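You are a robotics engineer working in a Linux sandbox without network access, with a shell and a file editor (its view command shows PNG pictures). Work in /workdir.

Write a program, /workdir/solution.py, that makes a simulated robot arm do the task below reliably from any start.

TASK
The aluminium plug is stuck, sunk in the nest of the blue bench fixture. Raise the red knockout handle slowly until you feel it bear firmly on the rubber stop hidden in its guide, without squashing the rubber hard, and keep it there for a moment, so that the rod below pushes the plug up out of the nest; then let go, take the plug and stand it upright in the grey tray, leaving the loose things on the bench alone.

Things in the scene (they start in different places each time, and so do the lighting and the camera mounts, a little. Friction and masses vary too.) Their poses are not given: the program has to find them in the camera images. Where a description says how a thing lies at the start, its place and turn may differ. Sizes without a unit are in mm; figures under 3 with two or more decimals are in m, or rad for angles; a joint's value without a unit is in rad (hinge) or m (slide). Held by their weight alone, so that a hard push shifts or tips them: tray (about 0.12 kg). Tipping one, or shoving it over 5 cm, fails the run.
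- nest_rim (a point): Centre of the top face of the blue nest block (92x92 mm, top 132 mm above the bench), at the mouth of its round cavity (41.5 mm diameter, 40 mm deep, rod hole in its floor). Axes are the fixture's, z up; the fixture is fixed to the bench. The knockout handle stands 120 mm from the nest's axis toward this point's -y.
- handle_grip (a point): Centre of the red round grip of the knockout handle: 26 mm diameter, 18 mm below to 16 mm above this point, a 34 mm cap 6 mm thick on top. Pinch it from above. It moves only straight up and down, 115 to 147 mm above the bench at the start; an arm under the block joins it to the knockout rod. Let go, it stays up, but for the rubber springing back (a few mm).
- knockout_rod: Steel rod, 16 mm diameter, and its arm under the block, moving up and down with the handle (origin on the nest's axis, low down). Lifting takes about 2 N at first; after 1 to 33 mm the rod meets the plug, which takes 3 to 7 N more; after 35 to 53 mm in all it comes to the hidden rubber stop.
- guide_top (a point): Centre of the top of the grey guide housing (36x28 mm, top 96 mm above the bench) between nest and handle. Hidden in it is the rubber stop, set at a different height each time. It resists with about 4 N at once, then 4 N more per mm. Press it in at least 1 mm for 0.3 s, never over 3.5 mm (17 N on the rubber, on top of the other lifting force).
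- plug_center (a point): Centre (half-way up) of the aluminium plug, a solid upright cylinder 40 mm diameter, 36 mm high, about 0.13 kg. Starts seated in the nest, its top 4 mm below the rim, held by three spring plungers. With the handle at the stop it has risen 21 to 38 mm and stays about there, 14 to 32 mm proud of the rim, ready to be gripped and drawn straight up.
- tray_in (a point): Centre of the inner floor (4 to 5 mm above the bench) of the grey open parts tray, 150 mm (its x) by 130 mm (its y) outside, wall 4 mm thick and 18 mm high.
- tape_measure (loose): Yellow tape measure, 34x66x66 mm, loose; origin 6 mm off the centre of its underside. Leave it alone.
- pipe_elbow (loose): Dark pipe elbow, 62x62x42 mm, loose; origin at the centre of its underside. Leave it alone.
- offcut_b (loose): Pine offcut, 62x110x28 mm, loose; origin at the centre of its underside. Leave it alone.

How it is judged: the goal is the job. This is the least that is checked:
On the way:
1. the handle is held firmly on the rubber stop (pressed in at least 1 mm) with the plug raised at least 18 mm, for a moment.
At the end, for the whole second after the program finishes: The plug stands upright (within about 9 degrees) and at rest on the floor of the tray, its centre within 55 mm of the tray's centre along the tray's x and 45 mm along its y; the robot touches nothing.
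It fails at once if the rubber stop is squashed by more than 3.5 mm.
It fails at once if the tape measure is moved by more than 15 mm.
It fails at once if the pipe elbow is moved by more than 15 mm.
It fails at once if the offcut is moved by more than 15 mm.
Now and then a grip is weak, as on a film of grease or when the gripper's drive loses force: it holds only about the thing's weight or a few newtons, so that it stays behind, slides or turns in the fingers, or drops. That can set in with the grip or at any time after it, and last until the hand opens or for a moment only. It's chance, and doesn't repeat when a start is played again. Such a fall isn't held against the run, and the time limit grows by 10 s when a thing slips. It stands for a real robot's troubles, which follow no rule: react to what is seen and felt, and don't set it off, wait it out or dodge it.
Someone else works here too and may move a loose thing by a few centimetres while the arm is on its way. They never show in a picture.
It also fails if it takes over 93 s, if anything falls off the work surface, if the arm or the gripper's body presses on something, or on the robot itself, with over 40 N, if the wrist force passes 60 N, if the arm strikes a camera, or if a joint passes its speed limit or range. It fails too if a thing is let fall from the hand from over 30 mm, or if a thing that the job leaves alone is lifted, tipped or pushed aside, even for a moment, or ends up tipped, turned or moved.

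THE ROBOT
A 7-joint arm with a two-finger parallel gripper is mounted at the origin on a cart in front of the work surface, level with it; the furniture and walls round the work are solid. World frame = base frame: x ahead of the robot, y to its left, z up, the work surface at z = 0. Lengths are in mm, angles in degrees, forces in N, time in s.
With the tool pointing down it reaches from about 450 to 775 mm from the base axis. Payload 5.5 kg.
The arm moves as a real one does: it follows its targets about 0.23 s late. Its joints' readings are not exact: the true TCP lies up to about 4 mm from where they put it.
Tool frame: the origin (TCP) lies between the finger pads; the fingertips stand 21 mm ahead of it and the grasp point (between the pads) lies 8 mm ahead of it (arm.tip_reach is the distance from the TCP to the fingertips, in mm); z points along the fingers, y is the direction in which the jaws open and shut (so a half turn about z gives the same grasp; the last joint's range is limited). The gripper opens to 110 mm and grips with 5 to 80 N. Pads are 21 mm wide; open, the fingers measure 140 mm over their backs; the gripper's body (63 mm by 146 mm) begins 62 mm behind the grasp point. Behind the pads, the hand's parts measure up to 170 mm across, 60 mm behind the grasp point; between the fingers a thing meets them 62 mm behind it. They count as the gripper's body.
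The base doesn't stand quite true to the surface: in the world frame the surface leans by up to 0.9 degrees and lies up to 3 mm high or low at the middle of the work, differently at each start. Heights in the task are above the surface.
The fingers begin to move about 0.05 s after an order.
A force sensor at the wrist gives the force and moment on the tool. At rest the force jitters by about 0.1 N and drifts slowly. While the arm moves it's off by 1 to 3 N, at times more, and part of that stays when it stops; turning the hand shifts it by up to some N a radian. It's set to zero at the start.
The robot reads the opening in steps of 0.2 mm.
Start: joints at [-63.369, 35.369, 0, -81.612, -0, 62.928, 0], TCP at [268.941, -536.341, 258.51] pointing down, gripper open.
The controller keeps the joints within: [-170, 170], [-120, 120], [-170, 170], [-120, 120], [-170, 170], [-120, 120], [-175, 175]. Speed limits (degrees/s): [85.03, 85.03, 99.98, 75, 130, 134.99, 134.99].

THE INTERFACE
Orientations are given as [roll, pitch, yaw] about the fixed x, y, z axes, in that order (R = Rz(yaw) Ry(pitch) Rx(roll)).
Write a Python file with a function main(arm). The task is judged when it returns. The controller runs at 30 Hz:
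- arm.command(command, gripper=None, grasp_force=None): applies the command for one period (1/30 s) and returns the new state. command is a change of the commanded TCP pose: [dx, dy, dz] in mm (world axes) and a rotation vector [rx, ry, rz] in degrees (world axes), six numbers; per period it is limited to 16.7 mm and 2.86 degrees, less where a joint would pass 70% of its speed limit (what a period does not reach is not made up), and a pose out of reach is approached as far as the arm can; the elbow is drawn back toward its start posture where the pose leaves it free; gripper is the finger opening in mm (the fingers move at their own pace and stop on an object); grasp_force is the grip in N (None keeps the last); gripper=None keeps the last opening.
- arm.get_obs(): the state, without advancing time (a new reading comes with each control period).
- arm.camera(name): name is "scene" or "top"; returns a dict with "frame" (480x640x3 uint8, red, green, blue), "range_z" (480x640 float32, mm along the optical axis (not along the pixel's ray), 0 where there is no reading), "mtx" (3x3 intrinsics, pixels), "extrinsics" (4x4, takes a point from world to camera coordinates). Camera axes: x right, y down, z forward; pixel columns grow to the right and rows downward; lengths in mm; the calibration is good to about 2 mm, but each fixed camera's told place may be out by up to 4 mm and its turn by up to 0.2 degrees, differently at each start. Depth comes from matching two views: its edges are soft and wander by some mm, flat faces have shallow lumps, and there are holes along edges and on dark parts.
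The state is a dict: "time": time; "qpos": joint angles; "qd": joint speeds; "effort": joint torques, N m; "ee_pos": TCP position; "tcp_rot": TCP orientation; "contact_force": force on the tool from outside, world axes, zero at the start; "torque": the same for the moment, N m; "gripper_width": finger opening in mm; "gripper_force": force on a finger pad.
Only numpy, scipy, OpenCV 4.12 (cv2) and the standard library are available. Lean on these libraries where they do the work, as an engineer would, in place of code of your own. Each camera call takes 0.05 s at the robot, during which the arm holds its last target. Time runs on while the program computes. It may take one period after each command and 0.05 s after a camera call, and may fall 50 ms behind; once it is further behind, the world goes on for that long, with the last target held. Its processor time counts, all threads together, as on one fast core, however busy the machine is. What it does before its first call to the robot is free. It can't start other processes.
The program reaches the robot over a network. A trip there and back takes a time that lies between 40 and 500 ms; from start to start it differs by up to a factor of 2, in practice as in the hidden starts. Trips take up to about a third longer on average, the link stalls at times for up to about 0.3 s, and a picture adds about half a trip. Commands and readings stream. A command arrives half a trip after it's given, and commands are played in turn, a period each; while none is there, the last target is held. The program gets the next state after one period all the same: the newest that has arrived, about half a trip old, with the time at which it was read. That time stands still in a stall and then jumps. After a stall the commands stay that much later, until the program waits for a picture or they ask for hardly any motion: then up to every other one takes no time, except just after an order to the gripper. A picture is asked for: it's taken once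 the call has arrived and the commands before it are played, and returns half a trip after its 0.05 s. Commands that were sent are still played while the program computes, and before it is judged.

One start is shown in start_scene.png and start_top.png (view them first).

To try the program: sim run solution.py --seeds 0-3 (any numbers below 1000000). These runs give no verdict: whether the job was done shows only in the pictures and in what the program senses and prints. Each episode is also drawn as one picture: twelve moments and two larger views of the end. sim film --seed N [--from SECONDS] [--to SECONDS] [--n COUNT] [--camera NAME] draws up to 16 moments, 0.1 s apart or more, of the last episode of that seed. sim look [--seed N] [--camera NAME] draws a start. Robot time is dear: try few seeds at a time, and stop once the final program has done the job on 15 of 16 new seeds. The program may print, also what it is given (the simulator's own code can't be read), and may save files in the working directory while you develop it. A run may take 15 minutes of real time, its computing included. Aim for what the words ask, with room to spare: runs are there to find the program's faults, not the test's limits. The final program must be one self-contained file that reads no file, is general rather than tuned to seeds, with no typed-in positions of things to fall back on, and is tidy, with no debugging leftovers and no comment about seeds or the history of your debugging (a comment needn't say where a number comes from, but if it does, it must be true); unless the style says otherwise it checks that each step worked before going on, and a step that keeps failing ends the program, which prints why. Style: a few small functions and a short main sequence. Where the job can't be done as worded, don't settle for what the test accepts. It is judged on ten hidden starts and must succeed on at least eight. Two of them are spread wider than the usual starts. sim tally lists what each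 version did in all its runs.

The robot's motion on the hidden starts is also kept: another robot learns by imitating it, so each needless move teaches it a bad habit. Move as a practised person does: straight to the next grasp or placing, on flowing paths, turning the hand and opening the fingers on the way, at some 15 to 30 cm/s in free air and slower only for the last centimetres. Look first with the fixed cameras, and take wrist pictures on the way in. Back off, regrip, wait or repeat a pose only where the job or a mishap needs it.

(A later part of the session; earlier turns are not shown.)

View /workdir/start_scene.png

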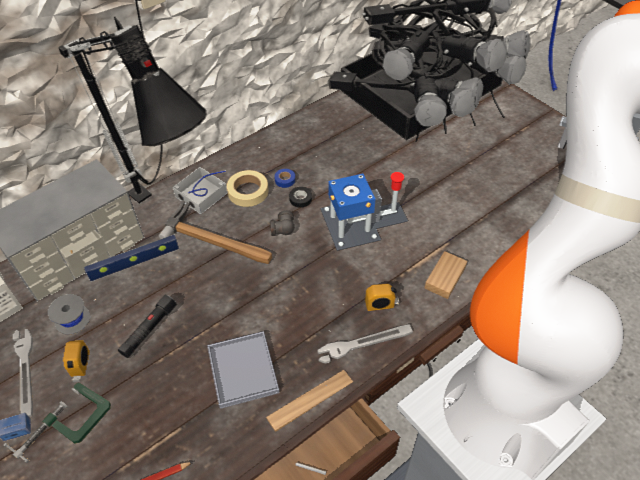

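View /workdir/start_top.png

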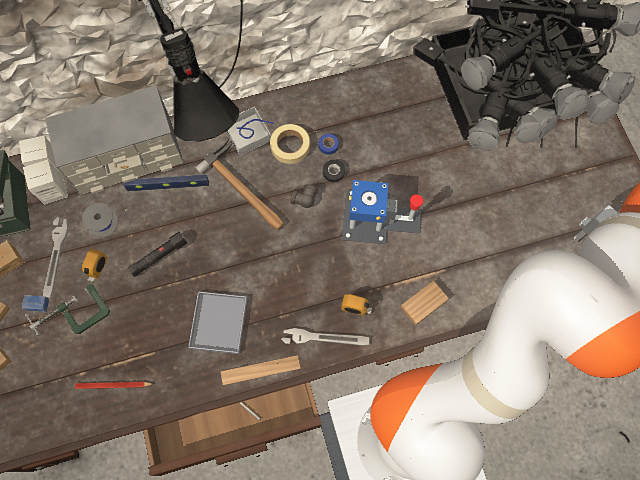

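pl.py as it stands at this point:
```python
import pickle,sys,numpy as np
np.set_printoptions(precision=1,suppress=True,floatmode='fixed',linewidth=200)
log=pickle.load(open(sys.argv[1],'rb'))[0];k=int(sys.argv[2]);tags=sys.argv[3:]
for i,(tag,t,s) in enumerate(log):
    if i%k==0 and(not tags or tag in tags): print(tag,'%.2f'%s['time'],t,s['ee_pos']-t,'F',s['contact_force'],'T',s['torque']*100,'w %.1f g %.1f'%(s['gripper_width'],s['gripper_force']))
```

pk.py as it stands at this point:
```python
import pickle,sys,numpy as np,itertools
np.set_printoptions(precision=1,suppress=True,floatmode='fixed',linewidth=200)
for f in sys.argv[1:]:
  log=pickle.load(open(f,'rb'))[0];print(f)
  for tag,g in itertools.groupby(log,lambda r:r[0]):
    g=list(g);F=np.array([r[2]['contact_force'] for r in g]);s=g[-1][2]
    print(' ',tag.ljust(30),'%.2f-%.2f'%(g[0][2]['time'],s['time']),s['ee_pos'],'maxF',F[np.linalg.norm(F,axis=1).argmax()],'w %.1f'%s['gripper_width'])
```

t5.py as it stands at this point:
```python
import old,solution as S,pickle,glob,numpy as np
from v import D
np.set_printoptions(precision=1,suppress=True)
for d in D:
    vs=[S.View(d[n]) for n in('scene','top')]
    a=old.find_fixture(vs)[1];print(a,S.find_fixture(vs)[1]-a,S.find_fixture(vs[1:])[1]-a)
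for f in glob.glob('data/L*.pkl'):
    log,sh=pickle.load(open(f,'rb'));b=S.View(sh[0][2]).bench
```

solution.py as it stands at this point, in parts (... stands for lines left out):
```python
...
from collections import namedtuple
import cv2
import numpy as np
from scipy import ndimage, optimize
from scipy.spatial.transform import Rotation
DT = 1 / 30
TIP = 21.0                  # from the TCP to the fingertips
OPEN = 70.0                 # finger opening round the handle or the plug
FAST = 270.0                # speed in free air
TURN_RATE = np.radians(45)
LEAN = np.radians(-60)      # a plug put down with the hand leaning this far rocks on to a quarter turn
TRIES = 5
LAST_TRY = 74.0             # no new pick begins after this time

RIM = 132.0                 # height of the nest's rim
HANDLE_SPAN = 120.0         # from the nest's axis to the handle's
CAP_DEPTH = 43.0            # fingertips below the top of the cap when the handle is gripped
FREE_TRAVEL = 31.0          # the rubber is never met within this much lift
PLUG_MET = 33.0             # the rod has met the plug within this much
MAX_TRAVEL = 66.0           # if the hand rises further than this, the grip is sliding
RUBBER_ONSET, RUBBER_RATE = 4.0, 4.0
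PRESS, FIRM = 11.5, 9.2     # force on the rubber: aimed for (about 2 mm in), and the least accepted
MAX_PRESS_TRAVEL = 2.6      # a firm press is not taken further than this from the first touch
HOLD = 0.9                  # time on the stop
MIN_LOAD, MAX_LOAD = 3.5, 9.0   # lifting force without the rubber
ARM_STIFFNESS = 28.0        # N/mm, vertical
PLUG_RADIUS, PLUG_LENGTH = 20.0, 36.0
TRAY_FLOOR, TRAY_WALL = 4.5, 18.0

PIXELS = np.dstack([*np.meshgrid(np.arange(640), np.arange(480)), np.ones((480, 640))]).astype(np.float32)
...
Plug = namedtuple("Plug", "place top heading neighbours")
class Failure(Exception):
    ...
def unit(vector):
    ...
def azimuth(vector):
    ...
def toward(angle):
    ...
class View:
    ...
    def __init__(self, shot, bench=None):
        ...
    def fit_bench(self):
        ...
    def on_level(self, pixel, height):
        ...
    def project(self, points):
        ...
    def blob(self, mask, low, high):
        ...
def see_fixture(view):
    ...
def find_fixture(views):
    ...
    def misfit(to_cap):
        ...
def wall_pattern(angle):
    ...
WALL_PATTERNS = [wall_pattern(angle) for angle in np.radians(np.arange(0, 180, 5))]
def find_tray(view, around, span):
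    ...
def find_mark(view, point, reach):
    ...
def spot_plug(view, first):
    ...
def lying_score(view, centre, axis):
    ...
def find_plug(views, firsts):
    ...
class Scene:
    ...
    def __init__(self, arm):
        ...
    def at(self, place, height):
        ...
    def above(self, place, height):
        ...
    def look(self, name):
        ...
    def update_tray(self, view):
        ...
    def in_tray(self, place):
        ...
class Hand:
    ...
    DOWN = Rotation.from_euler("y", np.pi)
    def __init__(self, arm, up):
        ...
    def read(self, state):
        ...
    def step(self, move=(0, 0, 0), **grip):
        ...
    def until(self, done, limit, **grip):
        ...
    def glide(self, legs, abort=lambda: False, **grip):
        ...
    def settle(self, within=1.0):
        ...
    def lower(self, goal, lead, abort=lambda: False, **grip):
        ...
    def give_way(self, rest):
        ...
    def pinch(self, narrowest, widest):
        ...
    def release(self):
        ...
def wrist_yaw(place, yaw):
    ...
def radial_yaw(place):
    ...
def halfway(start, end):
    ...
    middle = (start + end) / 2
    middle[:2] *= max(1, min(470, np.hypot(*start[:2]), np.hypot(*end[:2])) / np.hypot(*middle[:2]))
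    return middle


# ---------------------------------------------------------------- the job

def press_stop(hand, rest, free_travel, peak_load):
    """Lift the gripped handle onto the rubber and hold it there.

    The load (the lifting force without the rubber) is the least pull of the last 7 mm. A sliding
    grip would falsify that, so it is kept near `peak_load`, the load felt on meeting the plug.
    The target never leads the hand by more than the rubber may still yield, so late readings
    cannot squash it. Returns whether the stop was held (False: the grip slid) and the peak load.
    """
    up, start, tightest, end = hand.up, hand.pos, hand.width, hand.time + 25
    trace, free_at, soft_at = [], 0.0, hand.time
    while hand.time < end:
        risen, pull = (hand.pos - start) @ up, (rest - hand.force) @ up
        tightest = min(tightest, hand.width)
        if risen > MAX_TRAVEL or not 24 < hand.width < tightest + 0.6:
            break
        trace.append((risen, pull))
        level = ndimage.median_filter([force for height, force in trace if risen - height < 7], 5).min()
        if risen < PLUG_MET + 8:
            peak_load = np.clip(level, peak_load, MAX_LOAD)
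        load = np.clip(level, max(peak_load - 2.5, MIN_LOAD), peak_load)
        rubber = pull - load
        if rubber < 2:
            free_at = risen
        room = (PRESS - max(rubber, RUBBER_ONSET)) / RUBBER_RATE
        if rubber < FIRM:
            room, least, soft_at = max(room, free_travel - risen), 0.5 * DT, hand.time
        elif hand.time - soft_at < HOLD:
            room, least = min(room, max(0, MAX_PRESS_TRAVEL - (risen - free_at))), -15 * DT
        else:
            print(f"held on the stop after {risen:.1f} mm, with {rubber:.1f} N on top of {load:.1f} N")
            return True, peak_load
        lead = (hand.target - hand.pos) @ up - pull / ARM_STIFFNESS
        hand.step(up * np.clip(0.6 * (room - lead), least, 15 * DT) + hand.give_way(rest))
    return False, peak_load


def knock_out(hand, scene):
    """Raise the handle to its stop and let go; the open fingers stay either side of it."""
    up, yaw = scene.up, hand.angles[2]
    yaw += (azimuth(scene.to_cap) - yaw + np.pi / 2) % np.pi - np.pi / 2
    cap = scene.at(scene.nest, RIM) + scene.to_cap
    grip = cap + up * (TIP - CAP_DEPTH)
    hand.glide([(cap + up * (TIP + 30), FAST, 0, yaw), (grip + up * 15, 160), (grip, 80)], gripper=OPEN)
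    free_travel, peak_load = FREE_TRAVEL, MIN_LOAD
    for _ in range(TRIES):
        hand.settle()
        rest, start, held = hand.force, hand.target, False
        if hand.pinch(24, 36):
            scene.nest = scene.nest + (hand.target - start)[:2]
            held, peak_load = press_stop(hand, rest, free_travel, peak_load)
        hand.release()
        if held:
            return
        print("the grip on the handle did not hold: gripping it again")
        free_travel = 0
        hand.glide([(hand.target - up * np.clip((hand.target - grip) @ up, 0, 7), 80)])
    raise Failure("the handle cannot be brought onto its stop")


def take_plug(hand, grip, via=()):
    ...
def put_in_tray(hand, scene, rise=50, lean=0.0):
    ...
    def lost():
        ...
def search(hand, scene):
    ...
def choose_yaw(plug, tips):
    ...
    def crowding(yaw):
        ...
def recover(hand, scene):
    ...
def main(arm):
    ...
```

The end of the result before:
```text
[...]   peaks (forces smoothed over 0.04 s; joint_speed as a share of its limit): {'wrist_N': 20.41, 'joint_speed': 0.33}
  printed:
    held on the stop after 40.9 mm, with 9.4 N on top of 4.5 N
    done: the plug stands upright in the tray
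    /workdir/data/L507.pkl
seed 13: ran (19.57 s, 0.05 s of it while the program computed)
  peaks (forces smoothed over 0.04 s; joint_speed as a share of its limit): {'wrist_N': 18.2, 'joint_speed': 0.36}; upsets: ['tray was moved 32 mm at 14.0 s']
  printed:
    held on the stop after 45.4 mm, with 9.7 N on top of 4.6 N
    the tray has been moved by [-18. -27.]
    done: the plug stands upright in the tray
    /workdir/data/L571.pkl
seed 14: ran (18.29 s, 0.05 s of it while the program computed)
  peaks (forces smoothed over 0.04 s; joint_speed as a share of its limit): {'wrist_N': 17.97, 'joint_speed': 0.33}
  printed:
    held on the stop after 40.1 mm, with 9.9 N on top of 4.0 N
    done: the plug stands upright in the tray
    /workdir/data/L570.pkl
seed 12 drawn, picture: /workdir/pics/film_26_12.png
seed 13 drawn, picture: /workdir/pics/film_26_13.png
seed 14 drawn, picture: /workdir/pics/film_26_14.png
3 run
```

```bash
cd /workdir; python3 pl.py data/L507.pkl 3 press_stop:knock_out | tail -45 | cut -c22-100; python3 pk.py data/L507.pkl data/L571.pkl data/L570.pkl; python3 - <<'E'
import pickle,numpy as np,cv2
im=np.full((900,1800,3),255,'u1')
for k,f in enumerate(('507','571','570')):
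    L=[s for _,_,s in pickle.load(open(f'data/L{f}.pkl','rb'))[0]];t=np.array([s['time'] for s in L]);p=np.array([s['ee_pos'] for s in L]);m=np.diff(t)>0
    v=np.linalg.norm(np.diff(p,axis=0),axis=1)[m]/np.diff(t)[m]
    cv2.polylines(im,[np.int32(np.c_[t[1:][m]*85,k*300+295-v])],False,(0,0,200),2);cv2.line(im,(0,k*300+295),(1800,k*300+295),0)
cv2.imwrite('z.png',im)
E
```

View /workdir/z.png

```text
7.19 [ 506.6 -254.2  175.3] [-0.1  0.2 -1.7] F [ 1.1  1.4 -4.5] T [17.9  5.8 19
7.29 [ 506.5 -254.2  175.9] [-0.1  0.2 -1.7] F [ 1.0  1.5 -4.8] T [16.5  6.8 21
7.39 [ 506.5 -254.2  176.5] [-0.0  0.2 -1.7] F [ 1.1  1.2 -4.5] T [17.8  5.3 19
7.49 [ 506.5 -254.2  177.1] [-0.0  0.1 -1.7] F [ 1.0  1.4 -4.6] T [18.4  4.5 20
7.59 [ 506.5 -254.2  177.7] [-0.1  0.3 -1.8] F [ 1.3  2.7 -8.0] T [41.0 -0.3 19
7.69 [ 506.5 -254.2  178.1] [-0.2  0.3 -1.8] F [ 1.5  3.0 -9.8] T [49.2 -4.7 20
7.79 [ 506.5 -254.2  178.3] [-0.2  0.4 -1.5] F [  1.9   4.3 -13.5] T [66.7 -8.3
7.89 [ 506.5 -254.2  177.6] [-0.3  0.5 -0.5] F [  2.4   5.0 -18.4] T [ 81.5 -20
7.99 [ 506.5 -254.2  177.1] [-0.4  0.6  0.2] F [  2.6   4.9 -19.7] T [ 82.7 -24
8.09 [ 506.6 -254.2  177.4] [-0.3  0.5 -0.2] F [  2.3   3.9 -15.7] T [ 63.3 -21
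8.19 [ 506.5 -254.2  178.0] [-0.3  0.4 -1.1] F [  1.8   3.4 -12.6] T [ 53.1 -11
8.29 [ 506.5 -254.2  178.2] [-0.3  0.4 -1.2] F [  1.8   4.0 -14.2] T [ 64.4 -10
8.39 [ 506.5 -254.2  177.6] [-0.3  0.6 -0.4] F [  2.3   4.7 -18.3] T [ 80.8 -16
8.49 [ 506.5 -254.2  177.1] [-0.4  0.6  0.1] F [  2.4   4.8 -19.1] T [ 78.8 -21
8.59 [ 506.5 -254.2  177.5] [-0.3  0.5 -0.3] F [  2.3   3.8 -15.6] T [ 63.0 -17
8.69 [ 506.5 -254.2  178.0] [-0.2  0.4 -1.1] F [  1.8   3.5 -12.9] T [ 53.7 -10
8.79 [ 506.5 -254.2  178.2] [-0.3  0.5 -1.2] F [  1.7   4.2 -14.7] T [ 66.0 -10
8.89 [ 506.5 -254.2  177.6] [-0.3  0.6 -0.4] F [  2.0   4.8 -18.1] T [ 80.0 -17
8.99 [ 506.5 -254.2  177.2] [-0.3  0.6  0.0] F [  2.3   4.7 -18.8] T [ 76.2 -21
9.09 [ 506.6 -254.2  177.5] [-0.3  0.5 -0.4] F [  2.2   3.9 -15.2] T [ 61.6 -17
9.19 [ 506.5 -254.2  178.0] [-0.3  0.4 -1.0] F [  1.8   3.4 -12.9] T [ 54.1 -10
9.29 [ 506.5 -254.2  178.1] [-0.3  0.5 -1.1] F [  2.0   4.4 -14.9] T [66.7 -9.4
9.39 [ 506.5 -254.2  177.6] [-0.3  0.6 -0.3] F [  2.1   5.0 -18.2] T [ 79.6 -16
9.49 [ 506.5 -254.2  177.2] [-0.4  0.6 -0.0] F [  2.2   4.7 -18.3] T [ 75.3 -18
9.59 [ 506.5 -254.2  177.6] [-0.3  0.5 -0.5] F [  2.2   3.9 -15.0] T [ 62.9 -15
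9.69 [ 506.5 -254.2  178.1] [-0.3  0.4 -1.0] F [  1.9   3.5 -13.3] T [ 56.7 -12
9.79 [ 506.5 -254.2  178.0] [-0.3  0.5 -1.0] F [  1.8   4.4 -15.5] T [ 69.9 -11
9.89 [ 506.5 -254.2  177.5] [-0.3  0.6 -0.4] F [  2.2   4.9 -18.4] T [ 80.5 -17
9.99 [ 506.5 -254.2  177.2] [-0.3  0.6 -0.0] F [  2.3   4.7 -17.8] T [ 73.9 -19
10.09 [ 506.5 -254.2  177.6] [-0.3  0.5 -0.6] F [  2.2   3.7 -14.9] T [ 60.9 -1
10.19 [ 506.5 -254.2  178.0] [-0.3  0.4 -1.1] F [  2.0   3.6 -13.4] T [ 59.0 -1
10.29 [ 506.5 -254.2  177.9] [-0.3  0.5 -0.8] F [  1.9   4.3 -15.9] T [ 71.0 -1
10.39 [ 506.5 -254.2  177.5] [-0.4  0.5 -0.3] F [  2.4   4.9 -18.2] T [ 78.0 -1
10.49 [ 506.5 -254.2  177.3] [-0.3  0.6 -0.1] F [  2.5   4.4 -17.5] T [ 70.7 -1
10.59 [ 506.5 -254.2  177.7] [-0.3  0.5 -0.6] F [  2.2   3.8 -14.3] T [ 59.7 -1
10.69 [ 506.5 -254.2  178.1] [-0.3  0.4 -1.0] F [  2.1   3.9 -13.6] T [ 59.9 -1
10.79 [ 506.5 -254.2  177.9] [-0.3  0.5 -0.8] F [  1.9   4.2 -16.3] T [ 71.4 -1
10.89 [ 506.5 -254.2  177.5] [-0.3  0.6 -0.2] F [  2.2   4.7 -18.3] T [ 78.4 -1
10.99 [ 506.5 -254.2  177.4] [-0.3  0.5 -0.2] F [  2.3   4.1 -17.0] T [ 70.5 -1
11.09 [ 506.5 -254.2  177.7] [-0.3  0.5 -0.7] F [  2.2   3.8 -14.3] T [ 59.7 -1
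11.19 [ 506.5 -254.2  178.0] [-0.3  0.4 -1.0] F [  1.8   3.7 -14.1] T [ 62.3 -1
11.29 [ 506.5 -254.2  177.9] [-0.3  0.5 -0.7] F [  2.0   4.5 -16.6] T [ 72.8 -1
11.39 [ 506.5 -254.2  177.4] [-0.3  0.6 -0.2] F [  1.9   4.7 -18.1] T [ 78.0 -1
11.49 [ 506.5 -254.2  177.4] [-0.3  0.6 -0.2] F [  2.1   4.0 -16.7] T [ 68.8 -1
11.59 [ 506.5 -254.2  177.8] [-0.3  0.5 -0.8] F [  2.0   3.6 -14.0] T [ 60.7 -1
data/L507.pkl
  glide:knock_out                0.29-2.36 [ 504.4 -255.3  155.7] maxF [2.1 1.2 1.3] w 70.1
  until:settle                   2.39-2.76 [ 504.9 -254.8  136.9] maxF [-0.3 -0.2 -1.7] w 70.1
  pinch:knock_out                2.79-3.59 [ 506.9 -254.6  136.1] maxF [12.6 -0.5  0.8] w 27.3
  press_stop:knock_out           3.62-11.62 [ 506.2 -253.7  177.0] maxF [  2.4   5.2 -20.0] w 27.3
  until:release                  11.66-11.86 [ 506.5 -254.2  177.7] maxF [  2.0   3.9 -14.2] w 63.1
  glide:take_plug                11.89-12.76 [ 493.9 -165.4  169.4] maxF [-0.6  1.3  0.5] w 70.1
  until:settle                   12.79-13.03 [ 489.8 -140.1  167.1] maxF [-0.1  2.0  0.7] w 70.1
  lower:take_plug                13.06-13.96 [ 489.0 -135.7  162.2] maxF [-0.5  0.7 -0.0] w 70.1
  pinch:take_plug                13.99-14.36 [ 489.1 -135.7  161.6] maxF [-1.7  1.3  2.4] w 39.1
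  glide:put_in_tray              14.39-17.11 [481.8 223.1  81.2] maxF [ 0.9 -0.1 -3.4] w 39.1
  lower:put_in_tray              17.14-18.21 [481.5 223.3  47.8] maxF [-4.8 -1.6 21.2] w 39.7
  until:release                  18.24-18.41 [481.4 223.3  46.7] maxF [-4.7 -1.2 20.8] w 63.4
  glide:put_in_tray              18.44-19.11 [482.0 223.5 120.1] maxF [-0.6  0.0  1.4] w 70.1
  until:settle                   19.14-19.34 [482.3 223.3 155.1] maxF [0.6 0.7 1.8] w 70.1
data/L571.pkl
  glide:knock_out                0.30-2.93 [ 568.0 -113.4  155.0] maxF [1.2 2.7 0.7] w 70.1
  until:settle                   2.98-3.33 [ 568.0 -112.7  136.1] maxF [ 0.7  0.7 -1.0] w 70.1
  pinch:knock_out                3.37-4.20 [ 570.3 -113.3  135.4] maxF [14.0 -1.4 -1.9] w 27.3
  press_stop:knock_out           4.23-10.17 [ 570.5 -112.9  180.8] maxF [  3.9   4.7 -14.8] w 27.3
  until:release                  10.20-10.40 [ 570.7 -113.3  181.3] maxF [  3.9   4.7 -14.8] w 61.8
  glide:take_plug                10.44-11.30 [588.1 -27.2 169.0] maxF [0.9 1.7 0.9] w 70.1
  until:settle                   11.33-11.57 [593.1  -0.6 165.1] maxF [1.2 2.1 0.3] w 70.1
  lower:take_plug                11.60-12.53 [593.9   4.3 160.0] maxF [ 0.5  1.1 -0.2] w 70.1
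  pinch:take_plug                12.57-12.93 [593.9   4.3 159.5] maxF [0.7 0.1 0.6] w 39.3
  glide:put_in_tray              12.97-15.53 [557.0 272.0  78.1] maxF [ 0.2  0.3 -3.3] w 39.3
  lower:put_in_tray              15.56-16.96 [548.4 258.9  41.3] maxF [-3.0 -1.8 18.9] w 39.7
  until:release                  17.00-17.16 [548.2 258.8  40.0] maxF [-2.8 -1.6 19.3] w 62.1
  glide:put_in_tray              17.19-17.90 [548.8 259.0 121.0] maxF [-0.0 -0.1 -1.9] w 70.1
  until:settle                   17.93-18.12 [548.5 259.1 155.8] maxF [ 0.6 -0.2  2.5] w 70.1
data/L570.pkl
  glide:knock_out                0.34-2.97 [ 570.1 -109.2  166.8] maxF [1.1 2.4 1.6] w 70.1
  until:settle                   3.00-3.41 [ 570.6 -108.5  144.5] maxF [-0.6 -0.1 -1.3] w 70.1
  pinch:knock_out                3.44-3.84 [ 570.6 -108.5  143.7] maxF [0.9 0.1 0.7] w 27.3
  press_stop:knock_out           3.88-9.01 [ 569.9 -107.8  183.8] maxF [  0.6   5.8 -14.2] w 27.3
  until:release                  9.04-9.24 [ 570.2 -108.3  184.3] maxF [  0.8   5.4 -13.9] w 60.1
  glide:take_plug                9.27-10.13 [546.5 -26.4 170.7] maxF [-1.3  0.3 -0.7] w 70.1
  until:settle                   10.18-10.40 [538.1   0.9 166.2] maxF [-0.1  1.8 -0.8] w 70.1
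  lower:take_plug                10.44-11.38 [536.3   6.4 160.8] maxF [-0.4  0.6 -0.4] w 70.1
  pinch:take_plug                11.41-11.78 [536.4   6.4 160.3] maxF [1.7 0.8 0.4] w 39.3
  glide:put_in_tray              11.80-14.08 [509.0 235.1  82.1] maxF [-0.5 -0.3 -2.6] w 39.3
  lower:put_in_tray              14.12-15.64 [508.9 235.2  38.8] maxF [-3.8 -1.8 18.7] w 39.7
  until:release                  15.68-15.85 [508.8 235.2  37.3] maxF [-3.3 -1.4 18.7] w 60.5
  glide:put_in_tray              15.88-16.62 [509.3 235.5 121.8] maxF [0.9 1.6 0.3] w 70.1
  until:settle                   16.65-16.82 [509.4 235.3 152.7] maxF [-0.0 -0.1  1.9] w 70.1
```

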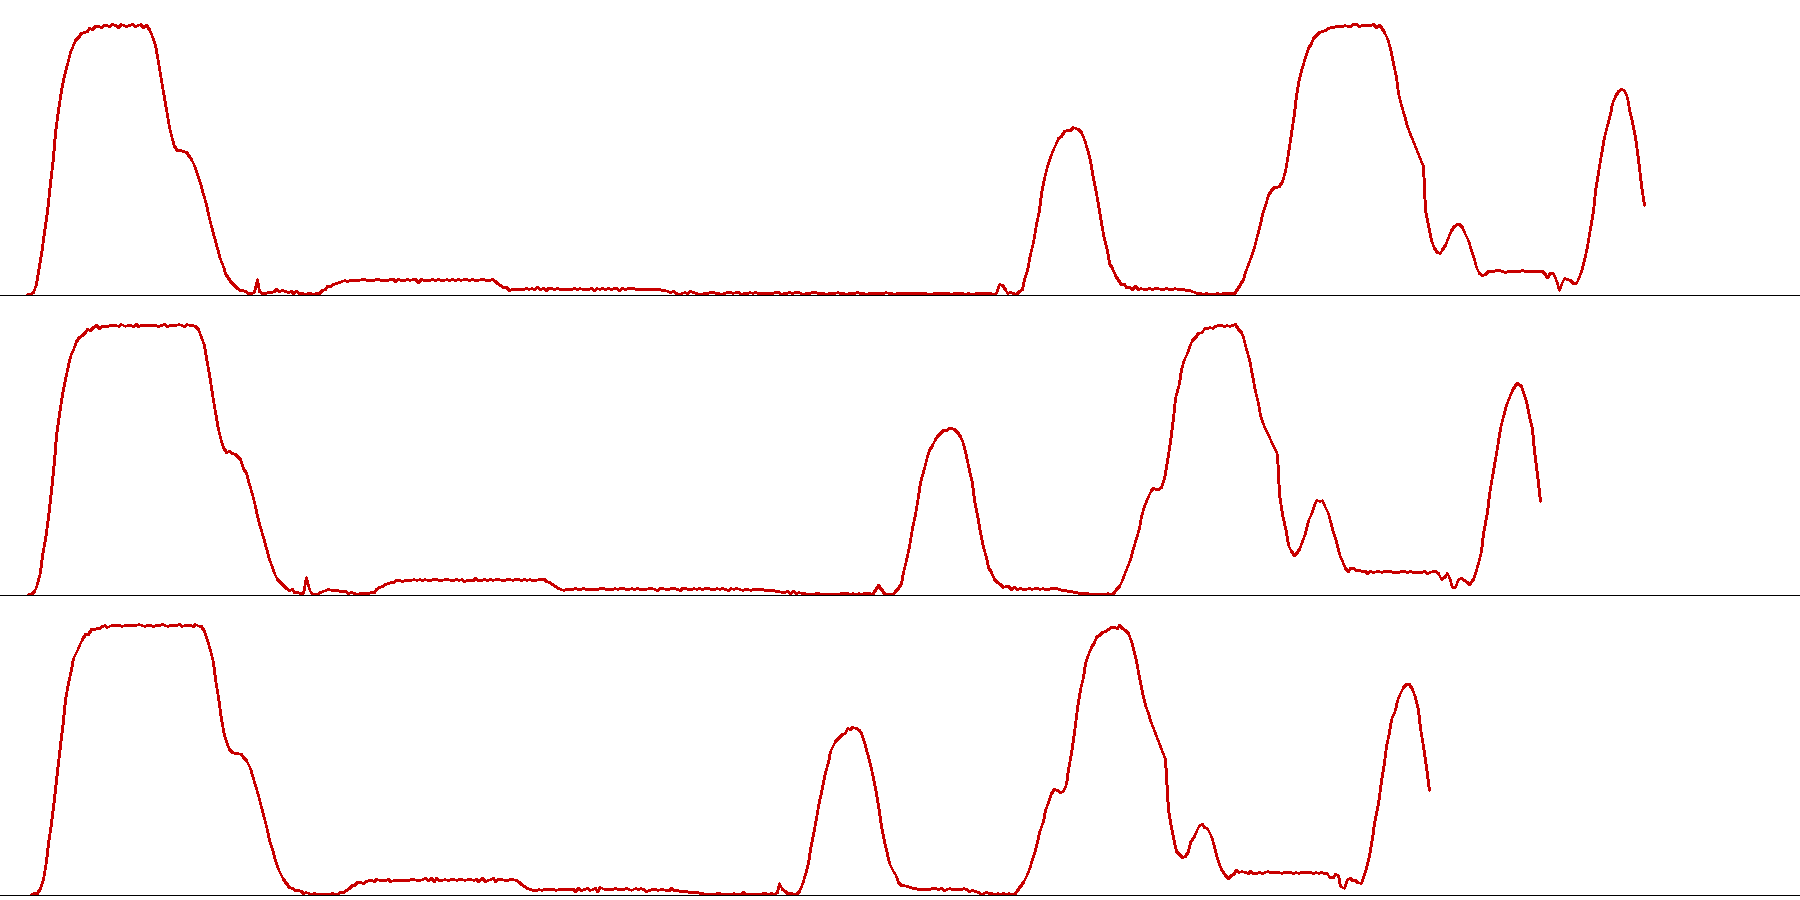

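```bash
cd /workdir; cat > t_knee.py <<'E'
_ps=press_stop
def press_stop(hand,rest,free,peak):
    up=hand.up;X=hand.turn.apply([1,0,0]);Y=hand.turn.apply([0,1,0]);z0=hand.pos@up
    print('X',X,'Y',Y)
    hand.glide([(hand.target+up*36,20)]);hand.until(lambda:False,.3);base=hand.target
    for dx,dy in((0,0),(1.2,0),(-1.2,0),(0,2),(0,-2)):
        hand.glide([(base+X*dx+Y*dy+up*2,8)]);hand.until(lambda:False,.3);row=[]
        for i in range(110):
            f=rest-hand.force
            if i%5==0 or f@up>17: row.append('%.2f:%.1f(%.1f,%.1f)'%(hand.pos@up-z0,f@up,-f@X,-f@Y))
            if f@up>17 or hand.pos@up-z0>42.2: break
            hand.step(up*.06)
        print(dx,dy,' '.join(row))
        hand.glide([(hand.target-up*4,15)])
    raise Failure('test over')
E
cat solution.py wrap.py t_knee.py | sed 's#data/L#data/K#' > dev.py; sim run dev.py --seeds 12
python3 - <<'E'
import pickle,glob,numpy as np
np.set_printoptions(precision=1,suppress=True)
for f in sorted(glob.glob('data/L*.pkl')):
    log=pickle.load(open(f,'rb'))[0];i=[j for j,r in enumerate(log) if r[0].startswith('pinch')][0];z0=log[i-1][2]['contact_force']
    L=[s for t,_,s in log if t.startswith('press')];z=np.array([s['ee_pos'][2] for s in L]);F=np.array([s['contact_force'] for s in L])-z0;p=-F[:,2]
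    m=np.argmax(p>3.6);o=np.argmax(p>6.5)
    print(f,'meet %.1f onset rise %.1f end rise %.1f'%(z[m]-z[0],z[o]-z[m],z[-1]-z[m]),F[o-8],F[-1],L[o-8]['torque']*100)
E
```

```text
seed 12: ran (25.18 s)
  peaks (forces smoothed over 0.04 s; joint_speed as a share of its limit): {'wrist_N': 23.17, 'joint_speed': 0.33}
  printed:
    X [-0.14760884  0.98900805 -0.00864335] Y [0.98896746 0.14770151 0.01129711]
    0 0 37.56:4.5(0.7,1.5) 37.68:4.2(0.6,1.5) 37.88:4.5(0.9,1.8) 38.14:4.7(0.9,1.8) 38.42:4.3(0.9,1.5) 38.73:4.5(0.9,1.4) 39.02:4.3(0.8,1.4) 39.34:4.3(0.8,1.5) 39.54:7.4(1.6,1.9) 39.81:8.1(2.1,1.7) 40.06:9.0(2.3,1.8) 40.33:9.9(2.5,2.0) 40.61:10.8(2.8,2.3) 40.81:14.1(3.4,2.5) 40.99:16.9(4.0,2.8) 41.06:17.6(4.1,2.9)
    1.2 0 38.07:-2.3(-5.8,0.8) 38.04:-2.3(-6.3,0.9) 38.14:-0.1(-5.6,0.9) 38.31:3.0(-4.7,1.2) 38.51:4.3(-4.3,1.6) 38.82:4.2(-4.5,1.6) 39.08:4.4(-4.4,1.5) 39.41:4.5(-4.3,1.3) 39.72:4.4(-4.4,1.3) 39.94:6.8(-3.8,1.5) 40.18:7.9(-3.2,1.9) 40.46:8.8(-3.0,1.7) 40.75:9.6(-2.6,2.0) 40.97:11.6(-2.1,2.1) 41.18:14.7(-1.6,2.8) 41.33:17.3(-1.1,3.0)
    -1.2 0 37.88:-1.3(4.1,0.7) 37.85:-1.2(4.7,0.6) 37.93:1.2(5.5,1.1) 38.10:3.4(6.2,1.4) 38.35:4.2(6.5,1.5) 38.65:4.3(6.4,1.2) 38.93:4.8(6.8,1.5) 39.15:7.3(7.4,1.7) 39.42:8.3(7.5,1.7) 39.67:9.2(7.9,1.8) 39.93:10.1(8.1,1.9) 40.22:10.9(8.4,2.2) 40.44:13.2(9.0,2.1) 40.65:16.3(9.6,2.6) 40.72:17.6(9.7,2.8)
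    0 2 37.80:-2.4(-0.8,-6.3) 37.80:-2.2(-0.7,-6.8) 37.86:0.0(-0.3,-6.6) 38.05:2.9(0.5,-6.3) 38.25:4.4(0.9,-6.3) 38.55:4.3(1.1,-6.4) 38.83:4.3(1.1,-6.3) 39.15:4.4(1.0,-6.3) 39.43:5.5(1.4,-6.1) 39.64:7.4(2.0,-5.8) 39.89:8.2(2.3,-5.7) 40.19:9.3(2.8,-5.5) 40.41:9.9(3.1,-5.3) 40.71:11.6(3.3,-5.2) 40.88:14.6(4.1,-4.9) 41.06:17.1(4.6,-4.6)
    0 -2 38.12:-1.8(-1.1,7.7) 38.15:-1.7(-0.8,8.4) 38.23:0.5(-0.2,8.7) 38.38:3.1(0.5,8.9) 38.63:4.3(0.9,9.0) 38.92:4.2(1.2,9.0) 39.21:4.3(1.0,9.1) 39.48:6.5(1.8,9.1) 39.68:8.1(2.2,9.4) 39.97:8.7(2.5,9.4) 40.20:9.6(2.5,9.5) 40.49:10.4(2.9,9.7) 40.73:12.9(3.3,9.8) 40.91:16.2(3.9,10.3) 41.00:17.2(4.2,10.4)
    stopped: test over
    /workdir/data/K507.pkl
seed 12 drawn, picture: /workdir/pics/film_27_12.png
1 run
data/L429.pkl meet 27.6 onset rise 22.9 end rise 25.4 [-0.1  2.6 -4.9] [  1.1   6.6 -17.2] [41.2  2.1  3. ]
data/L492.pkl meet 17.9 onset rise 31.6 end rise 34.2 [ 1.   1.2 -4.2] [  2.9   5.8 -16.2] [ 17.7 -16.8   7.8]
data/L499.pkl meet 13.1 onset rise 29.4 end rise 32.2 [ 1.7  1.7 -4.7] [  4.1   5.  -15.2] [ 31.5 -21.9   7.5]
data/L507.pkl meet 15.3 onset rise 24.2 end rise 25.6 [ 1.   1.4 -4.8] [  2.1   3.6 -13.9] [16.5  6.8 21.3]
data/L510.pkl meet 7.4 onset rise 28.6 end rise 31.4 [ 1.8  1.1 -5. ] [  4.9   4.7 -15.3] [18.6 -9.5 24.8]
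data/L518.pkl meet 11.6 onset rise 31.8 end rise 34.6 [ 0.4  2.3 -3.6] [  0.9   6.8 -15.6] [36.1 -9.6 -0.2]
data/L533.pkl meet 20.9 onset rise 21.6 end rise 24.3 [ 1.6  0.3 -4.5] [  3.    4.  -15.7] [10.9 -2.2 29.7]
data/L538.pkl meet 16.1 onset rise 26.4 end rise 28.4 [ 1.3  1.6 -4.7] [  4.    5.5 -16.8] [ 28.9 -21.2  -2.5]
data/L570.pkl meet 7.0 onset rise 30.8 end rise 33.1 [ 0.1  1.5 -4.4] [  0.7   4.9 -13.8] [36.2 -4.3 -1.3]
data/L571.pkl meet 14.2 onset rise 28.7 end rise 31.2 [ 1.7  0.7 -4.9] [  3.6   4.1 -14.3] [16.  -2.6 22.9]
data/L572.pkl meet 18.7 onset rise 22.4 end rise 25.1 [ 2.   0.9 -4.4] [  5.    4.9 -15.9] [ 24.6 -10.1  22.1]
data/L577.pkl meet 16.9 onset rise 20.0 end rise 22.8 [ 1.9  1.6 -4.8] [  4.4   5.1 -16.1] [19.6 -2.2 26.3]
data/L619.pkl meet 12.8 onset rise 26.8 end rise 29.3 [-0.5  1.2 -4.4] [  0.6   4.4 -15.1] [21.5  5.9 -2.4]
data/L624.pkl meet 18.4 onset rise 33.5 end rise 36.1 [-0.9  0.7 -3.6] [ -1.4   4.8 -14.3] [16.5  9.9 -2. ]
```

```bash
cd /workdir; python3 - <<'E'
s=open('solution.py').read()
a=s.index("def press_stop");b=s.index("def knock_out")
s=s[:a]+'''def press_stop(hand, rest, free_travel, peak_load):
    """Lift the gripped handle onto the rubber, creep into it and hold it there.

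    The load (the lifting force without the rubber) is the least pull of the last 7 mm. A sliding
    grip would falsify that, so it is kept near `peak_load`, the load felt on meeting the plug.
    The target never leads the hand by more than the rubber may safely yield, so late readings
    cannot squash it. Returns whether the stop was held (False: the grip slid) and the peak load.
    """
    up, start, tightest, end = hand.up, hand.pos, hand.width, hand.time + 25
    trace, touched_at, held_since = [], 0.0, None
    while hand.time < end:
        risen, pull = (hand.pos - start) @ up, (rest - hand.force) @ up
        tightest = min(tightest, hand.width)
        if risen > MAX_TRAVEL or not 24 < hand.width < tightest + 0.6:
            break
        trace.append((risen, pull))
        level = ndimage.median_filter([force for height, force in trace if risen - height < 7], 5).min()
        if risen < PLUG_MET + 8:
            peak_load = np.clip(level, peak_load, MAX_LOAD)
        rubber = pull - np.clip(level, max(peak_load - 2.5, MIN_LOAD), peak_load)
        if rubber < 2:
            touched_at = risen
        if rubber > HARD or (rubber > FIRM and risen - touched_at > PRESS_DEPTH):
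            held_since = held_since or hand.time
        elif rubber < FIRM - 1:
            held_since = None
        if held_since and hand.time - held_since > HOLD:
            print(f"held on the stop: {risen - touched_at:.1f} mm past the first touch, with {rubber:.1f} N")
            return True, peak_load
        room = max(1.9 if rubber < 2 else 0.35, free_travel - risen)
        lead = (hand.target - hand.pos) @ up - pull / ARM_STIFFNESS
        climb = 0 if held_since else np.clip(0.6 * (room - lead), 0.6 * DT, 15 * DT)
        hand.step(up * climb + hand.give_way(rest))
    return False, peak_load


'''+s[b:]
a=s.index("RUBBER_ONSET,");b=s.index("HOLD =")
s=s[:a]+'''PRESS_DEPTH, FIRM = 2.1, 9.2    # the press ends this far past the first touch, with at least this force,
HARD = 12.5                 # or sooner at this force on the rubber
'''+s[b:]
s=s.replace("HOLD = 0.9 ","HOLD = 0.8 ")
open('solution.py','w').write(s)
E
cat solution.py wrap.py t_slip.py | sed 's#data/L#data/S#' > dev.py; sim run dev.py --seeds 11; cat solution.py wrap.py > dev.py; sim run dev.py --seeds 12; python3 pk.py data/S*.pkl | head -12;  python3 pl.py data/S*.pkl 3 press_stop:knock_out | tail -42 | cut -c22-130;echo;  python3 pl.py data/L507.pkl 3 press_stop:knock_out | tail -18 | cut -c22-100
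```

```text
seed 11: ran (23.47 s)
  peaks (forces smoothed over 0.04 s; joint_speed as a share of its limit): {'wrist_N': 20.01, 'joint_speed': 0.34}
  printed:
    the grip on the handle did not hold: gripping it again
    held on the stop: 2.6 mm past the first touch, with 9.5 N
    done: the plug stands upright in the tray
    /workdir/data/S570.pkl
seed 11 drawn, picture: /workdir/pics/film_28_11.png
1 run
seed 12: ran (17.99 s)
  peaks (forces smoothed over 0.04 s; joint_speed as a share of its limit): {'wrist_N': 20.55, 'joint_speed': 0.33}
  printed:
    held on the stop: 1.7 mm past the first touch, with 15.2 N
    done: the plug stands upright in the tray
    /workdir/data/L507.pkl
seed 12 drawn, picture: /workdir/pics/film_29_12.png
1 run
data/S570.pkl
  glide:knock_out                0.26-2.46 [ 563.9 -271.6  150.2] maxF [1.3 1.1 2.1] w 70.1
  until:settle                   2.49-2.86 [ 564.3 -271.2  132.7] maxF [-0.6 -0.4 -0.3] w 70.1
  pinch:knock_out                2.89-3.99 [ 570.0 -269.4  132.0] maxF [21.5  4.0  1.4] w 27.3
  press_stop:knock_out           4.03-7.22 [ 569.9 -269.0  167.0] maxF [ 0.4  0.7 -4.6] w 28.2
  until:release                  7.26-7.46 [ 570.1 -269.0  168.3] maxF [ 0.6  1.1 -4.6] w 62.1
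  glide:knock_out                7.49-7.72 [ 570.1 -269.1  167.7] maxF [-0.2  0.1  0.5] w 69.9
  until:settle                   7.76-8.03 [ 570.1 -269.1  162.6] maxF [-0.2 -0.2  0.6] w 70.1
  pinch:knock_out                8.06-8.46 [ 570.2 -269.1  161.7] maxF [ 1.0 -0.2  1.1] w 27.3
  press_stop:knock_out           8.49-13.79 [ 569.8 -268.4  176.9] maxF [  0.5   4.5 -13.8] w 27.3
  until:release                  13.82-14.03 [ 570.1 -269.0  177.5] maxF [  0.1   4.6 -13.7] w 61.8
  glide:take_plug                14.06-14.93 [ 543.0 -185.0  168.5] maxF [-0.0 -1.7  0.2] w 70.1
9.66 [ 570.2 -269.0  169.0] [-0.1  0.1 -1.7] F [ 0.4  1.5 -4.2] T [28.5 -4.0 -0.8] w 27.3 g 40.0
9.76 [ 570.2 -269.0  169.6] [-0.1  0.1 -1.7] F [-0.1  1.7 -4.3] T [27.3 -3.5 -0.7] w 27.3 g 40.0
9.86 [ 570.2 -269.0  170.1] [-0.1  0.1 -1.7] F [-0.2  1.8 -4.1] T [27.6 -3.2 -1.0] w 27.3 g 40.0
9.96 [ 570.2 -269.0  170.7] [-0.1  0.2 -1.7] F [-0.0  1.6 -4.0] T [27.4 -2.5 -1.1] w 27.3 g 40.0
10.06 [ 570.2 -269.0  171.2] [-0.1  0.1 -1.7] F [-0.0  1.6 -4.2] T [27.4 -3.0 -0.9] w 27.3 g 40.0
10.16 [ 570.2 -269.0  171.8] [-0.1  0.1 -1.7] F [-0.0  1.7 -4.0] T [27.0 -2.1 -0.6] w 27.3 g 40.0
10.26 [ 570.2 -269.0  172.3] [-0.1  0.1 -1.7] F [ 0.2  1.7 -4.1] T [27.5 -2.2 -1.8] w 27.3 g 40.0
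10.36 [ 570.2 -269.0  172.9] [-0.1  0.2 -1.7] F [ 0.2  1.5 -4.1] T [28.2 -2.1 -2.5] w 27.3 g 40.0
10.46 [ 570.2 -269.0  173.4] [-0.1  0.1 -1.7] F [ 0.2  1.8 -4.3] T [27.9 -2.3 -1.5] w 27.3 g 40.0
10.56 [ 570.2 -269.0  174.0] [-0.1  0.1 -1.7] F [ 0.3  1.6 -4.4] T [28.1 -2.3 -1.5] w 27.3 g 40.0
10.66 [ 570.2 -269.0  174.5] [-0.1  0.2 -1.7] F [ 0.1  1.6 -4.4] T [28.5 -1.5 -2.3] w 27.3 g 40.0
10.76 [ 570.2 -269.0  175.1] [-0.1  0.1 -1.7] F [ 0.0  1.5 -4.3] T [27.4 -0.2 -0.9] w 27.3 g 40.0
10.86 [ 570.2 -268.9  175.6] [-0.1  0.1 -1.7] F [ 0.1  1.4 -4.5] T [28.6 -1.8 -1.1] w 27.3 g 40.0
10.96 [ 570.2 -268.9  176.2] [-0.1  0.2 -1.8] F [-0.0  2.5 -7.3] T [48.6 -1.3 -1.4] w 27.3 g 40.0
11.06 [ 570.2 -268.9  176.3] [-0.2  0.3 -1.4] F [-0.0  2.6 -8.7] T [53.2 -2.4 -2.0] w 27.3 g 40.0
11.16 [ 570.1 -269.0  176.3] [-0.2  0.3 -1.0] F [ 0.1  3.3 -9.5] T [57.6 -4.1 -2.8] w 27.3 g 40.0
11.26 [ 570.1 -269.0  176.4] [-0.2  0.4 -0.8] F [  0.3   3.0 -10.1] T [59.5 -4.7 -2.1] w 27.3 g 40.0
11.36 [ 570.1 -269.0  176.4] [-0.2  0.4 -0.7] F [  0.1   3.4 -10.2] T [60.7 -6.1 -2.5] w 27.3 g 40.0
11.46 [ 570.1 -269.0  176.5] [-0.2  0.4 -0.7] F [  0.2   3.4 -10.4] T [62.4 -6.3 -2.2] w 27.3 g 40.0
11.56 [ 570.1 -269.0  176.6] [-0.2  0.4 -0.6] F [  0.2   3.4 -10.6] T [62.9 -6.0 -2.3] w 27.3 g 40.0
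11.66 [ 570.1 -269.0  176.6] [-0.2  0.4 -0.7] F [  0.2   3.4 -10.8] T [63.1 -6.4 -2.8] w 27.3 g 40.0
11.76 [ 570.1 -269.0  176.7] [-0.2  0.4 -0.7] F [  0.4   3.5 -10.7] T [63.7 -6.8 -3.5] w 27.3 g 40.0
11.86 [ 570.1 -269.0  176.8] [-0.3  0.4 -0.7] F [  0.0   3.6 -10.9] T [64.7 -6.7 -2.9] w 27.3 g 40.0
11.96 [ 570.1 -269.0  176.8] [-0.2  0.4 -0.6] F [  0.2   3.5 -11.0] T [65.2 -6.7 -3.0] w 27.3 g 40.0
12.06 [ 570.1 -269.0  176.9] [-0.3  0.4 -0.7] F [  0.1   3.6 -11.0] T [66.4 -7.0 -3.3] w 27.3 g 40.0
12.16 [ 570.1 -268.9  177.0] [-0.3  0.4 -0.7] F [  0.3   3.6 -11.1] T [66.0 -6.6 -3.6] w 27.3 g 40.0
12.26 [ 570.1 -269.0  177.0] [-0.3  0.4 -0.7] F [  0.1   3.8 -12.0] T [73.8 -5.1 -3.7] w 27.3 g 40.0
12.36 [ 570.1 -269.0  177.1] [-0.3  0.4 -0.7] F [  0.2   3.9 -12.0] T [70.2 -7.4 -2.6] w 27.3 g 40.0
12.46 [ 570.1 -269.0  177.1] [-0.3  0.5 -0.7] F [  0.2   3.9 -12.3] T [72.1 -8.1 -3.8] w 27.3 g 40.0
12.56 [ 570.1 -268.9  177.2] [-0.3  0.4 -0.8] F [  0.3   4.1 -12.5] T [72.5 -7.4 -3.5] w 27.3 g 40.0
12.66 [ 570.1 -269.0  177.3] [-0.3  0.5 -0.7] F [  0.1   4.3 -12.7] T [73.7 -7.4 -3.4] w 27.3 g 40.0
12.76 [ 570.1 -268.9  177.4] [-0.3  0.5 -0.7] F [  0.3   4.2 -12.8] T [75.1 -7.6 -3.6] w 27.3 g 40.0
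12.86 [ 570.1 -268.9  177.4] [-0.3  0.5 -0.8] F [  0.1   4.3 -12.9] T [75.8 -6.8 -4.1] w 27.3 g 40.0
12.96 [ 570.1 -268.9  177.5] [-0.3  0.5 -0.8] F [  0.2   4.3 -13.1] T [76.5 -6.7 -3.3] w 27.3 g 40.0
13.06 [ 570.1 -268.9  177.5] [-0.3  0.5 -0.7] F [  0.3   4.4 -13.3] T [77.0 -6.7 -3.6] w 27.3 g 40.0
13.16 [ 570.1 -268.9  177.5] [-0.3  0.5 -0.7] F [  0.1   4.4 -13.6] T [79.0 -7.7 -4.2] w 27.3 g 40.0
13.26 [ 570.1 -268.9  177.5] [-0.3  0.5 -0.6] F [  0.2   4.5 -13.7] T [78.4 -6.8 -3.0] w 27.3 g 40.0
13.36 [ 570.1 -268.9  177.5] [-0.3  0.5 -0.6] F [  0.1   4.6 -13.7] T [79.0 -7.5 -3.9] w 27.3 g 40.0
13.46 [ 570.2 -268.9  177.5] [-0.3  0.5 -0.6] F [  0.1   4.5 -13.8] T [79.2 -7.2 -4.0] w 27.3 g 40.0
13.56 [ 570.1 -268.9  177.5] [-0.3  0.5 -0.6] F [  0.2   4.4 -13.6] T [79.7 -6.7 -3.2] w 27.3 g 40.0
13.66 [ 570.1 -268.9  177.5] [-0.3  0.5 -0.6] F [  0.2   4.4 -13.7] T [79.3 -5.6 -3.1] w 27.3 g 40.0
13.76 [ 570.1 -268.9  177.5] [-0.3  0.5 -0.6] F [  0.3   4.4 -13.6] T [79.9 -7.1 -3.9] w 27.3 g 40.0

7.14 [ 506.6 -254.2  175.4] [-0.1  0.1 -1.7] F [ 0.8  1.4 -4.7] T [16.6 10.3 20
7.24 [ 506.6 -254.2  175.9] [-0.1  0.2 -1.7] F [ 0.8  1.3 -4.6] T [16.4 10.6 20
7.34 [ 506.5 -254.2  176.5] [-0.0  0.2 -1.7] F [ 1.0  1.2 -4.6] T [17.8  9.2 19
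7.44 [ 506.5 -254.2  177.1] [-0.1  0.1 -1.7] F [ 0.8  1.3 -4.7] T [18.3  9.0 20
7.54 [ 506.6 -254.2  177.6] [-0.1  0.3 -1.7] F [ 1.2  2.7 -8.4] T [40.6  2.6 19
7.64 [ 506.5 -254.2  177.6] [-0.2  0.3 -1.2] F [ 1.2  3.1 -9.9] T [49.7  0.1 18
7.74 [ 506.5 -254.2  177.7] [-0.2  0.4 -0.9] F [  1.2   3.6 -12.1] T [60.5 -3.8
7.84 [ 506.5 -254.2  177.7] [-0.3  0.4 -0.8] F [  1.6   4.0 -14.7] T [ 65.8 -11
7.94 [ 506.6 -254.2  177.9] [-0.3  0.5 -0.9] F [  2.0   4.1 -15.9] T [ 71.0 -14
8.04 [ 506.6 -254.2  178.0] [-0.3  0.5 -0.9] F [  2.0   4.6 -17.1] T [ 73.9 -15
8.14 [ 506.6 -254.2  178.0] [-0.4  0.5 -0.8] F [  2.2   4.4 -18.0] T [ 77.9 -18
8.24 [ 506.6 -254.2  178.0] [-0.4  0.6 -0.8] F [  2.3   4.9 -19.2] T [ 81.3 -18
8.34 [ 506.6 -254.2  178.0] [-0.4  0.6 -0.7] F [  2.3   4.9 -19.6] T [ 82.5 -20
8.44 [ 506.6 -254.2  178.0] [-0.4  0.6 -0.7] F [  2.2   4.9 -19.7] T [ 82.4 -19
8.54 [ 506.6 -254.2  178.0] [-0.4  0.6 -0.7] F [  2.5   4.9 -19.8] T [ 81.0 -18
8.64 [ 506.6 -254.2  178.0] [-0.4  0.6 -0.7] F [  2.4   4.9 -19.8] T [ 81.8 -19
8.74 [ 506.6 -254.2  178.0] [-0.4  0.6 -0.7] F [  2.3   5.0 -19.8] T [ 80.9 -19
8.84 [ 506.6 -254.2  178.0] [-0.4  0.6 -0.7] F [  2.1   5.0 -19.7] T [ 81.4 -18
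```

```bash
cd /workdir; sed -i 's/^HARD = 12.5/HARD = 11.8/; s/1.9 if rubber < 2 else 0.35/1.9 if rubber < 2 else 0.3/' solution.py; time sim look --seed 100 --camera scene; for s in $(seq 101 147); do sim look --seed $s --camera scene >/dev/null; done; ls pics | tail -5
```

```text
picture: /workdir/pics/look_1.png
look_5.png
look_6.png
look_7.png
look_8.png
look_9.png

real	0m1.884s
user	0m0.019s
sys	0m0.007s
```

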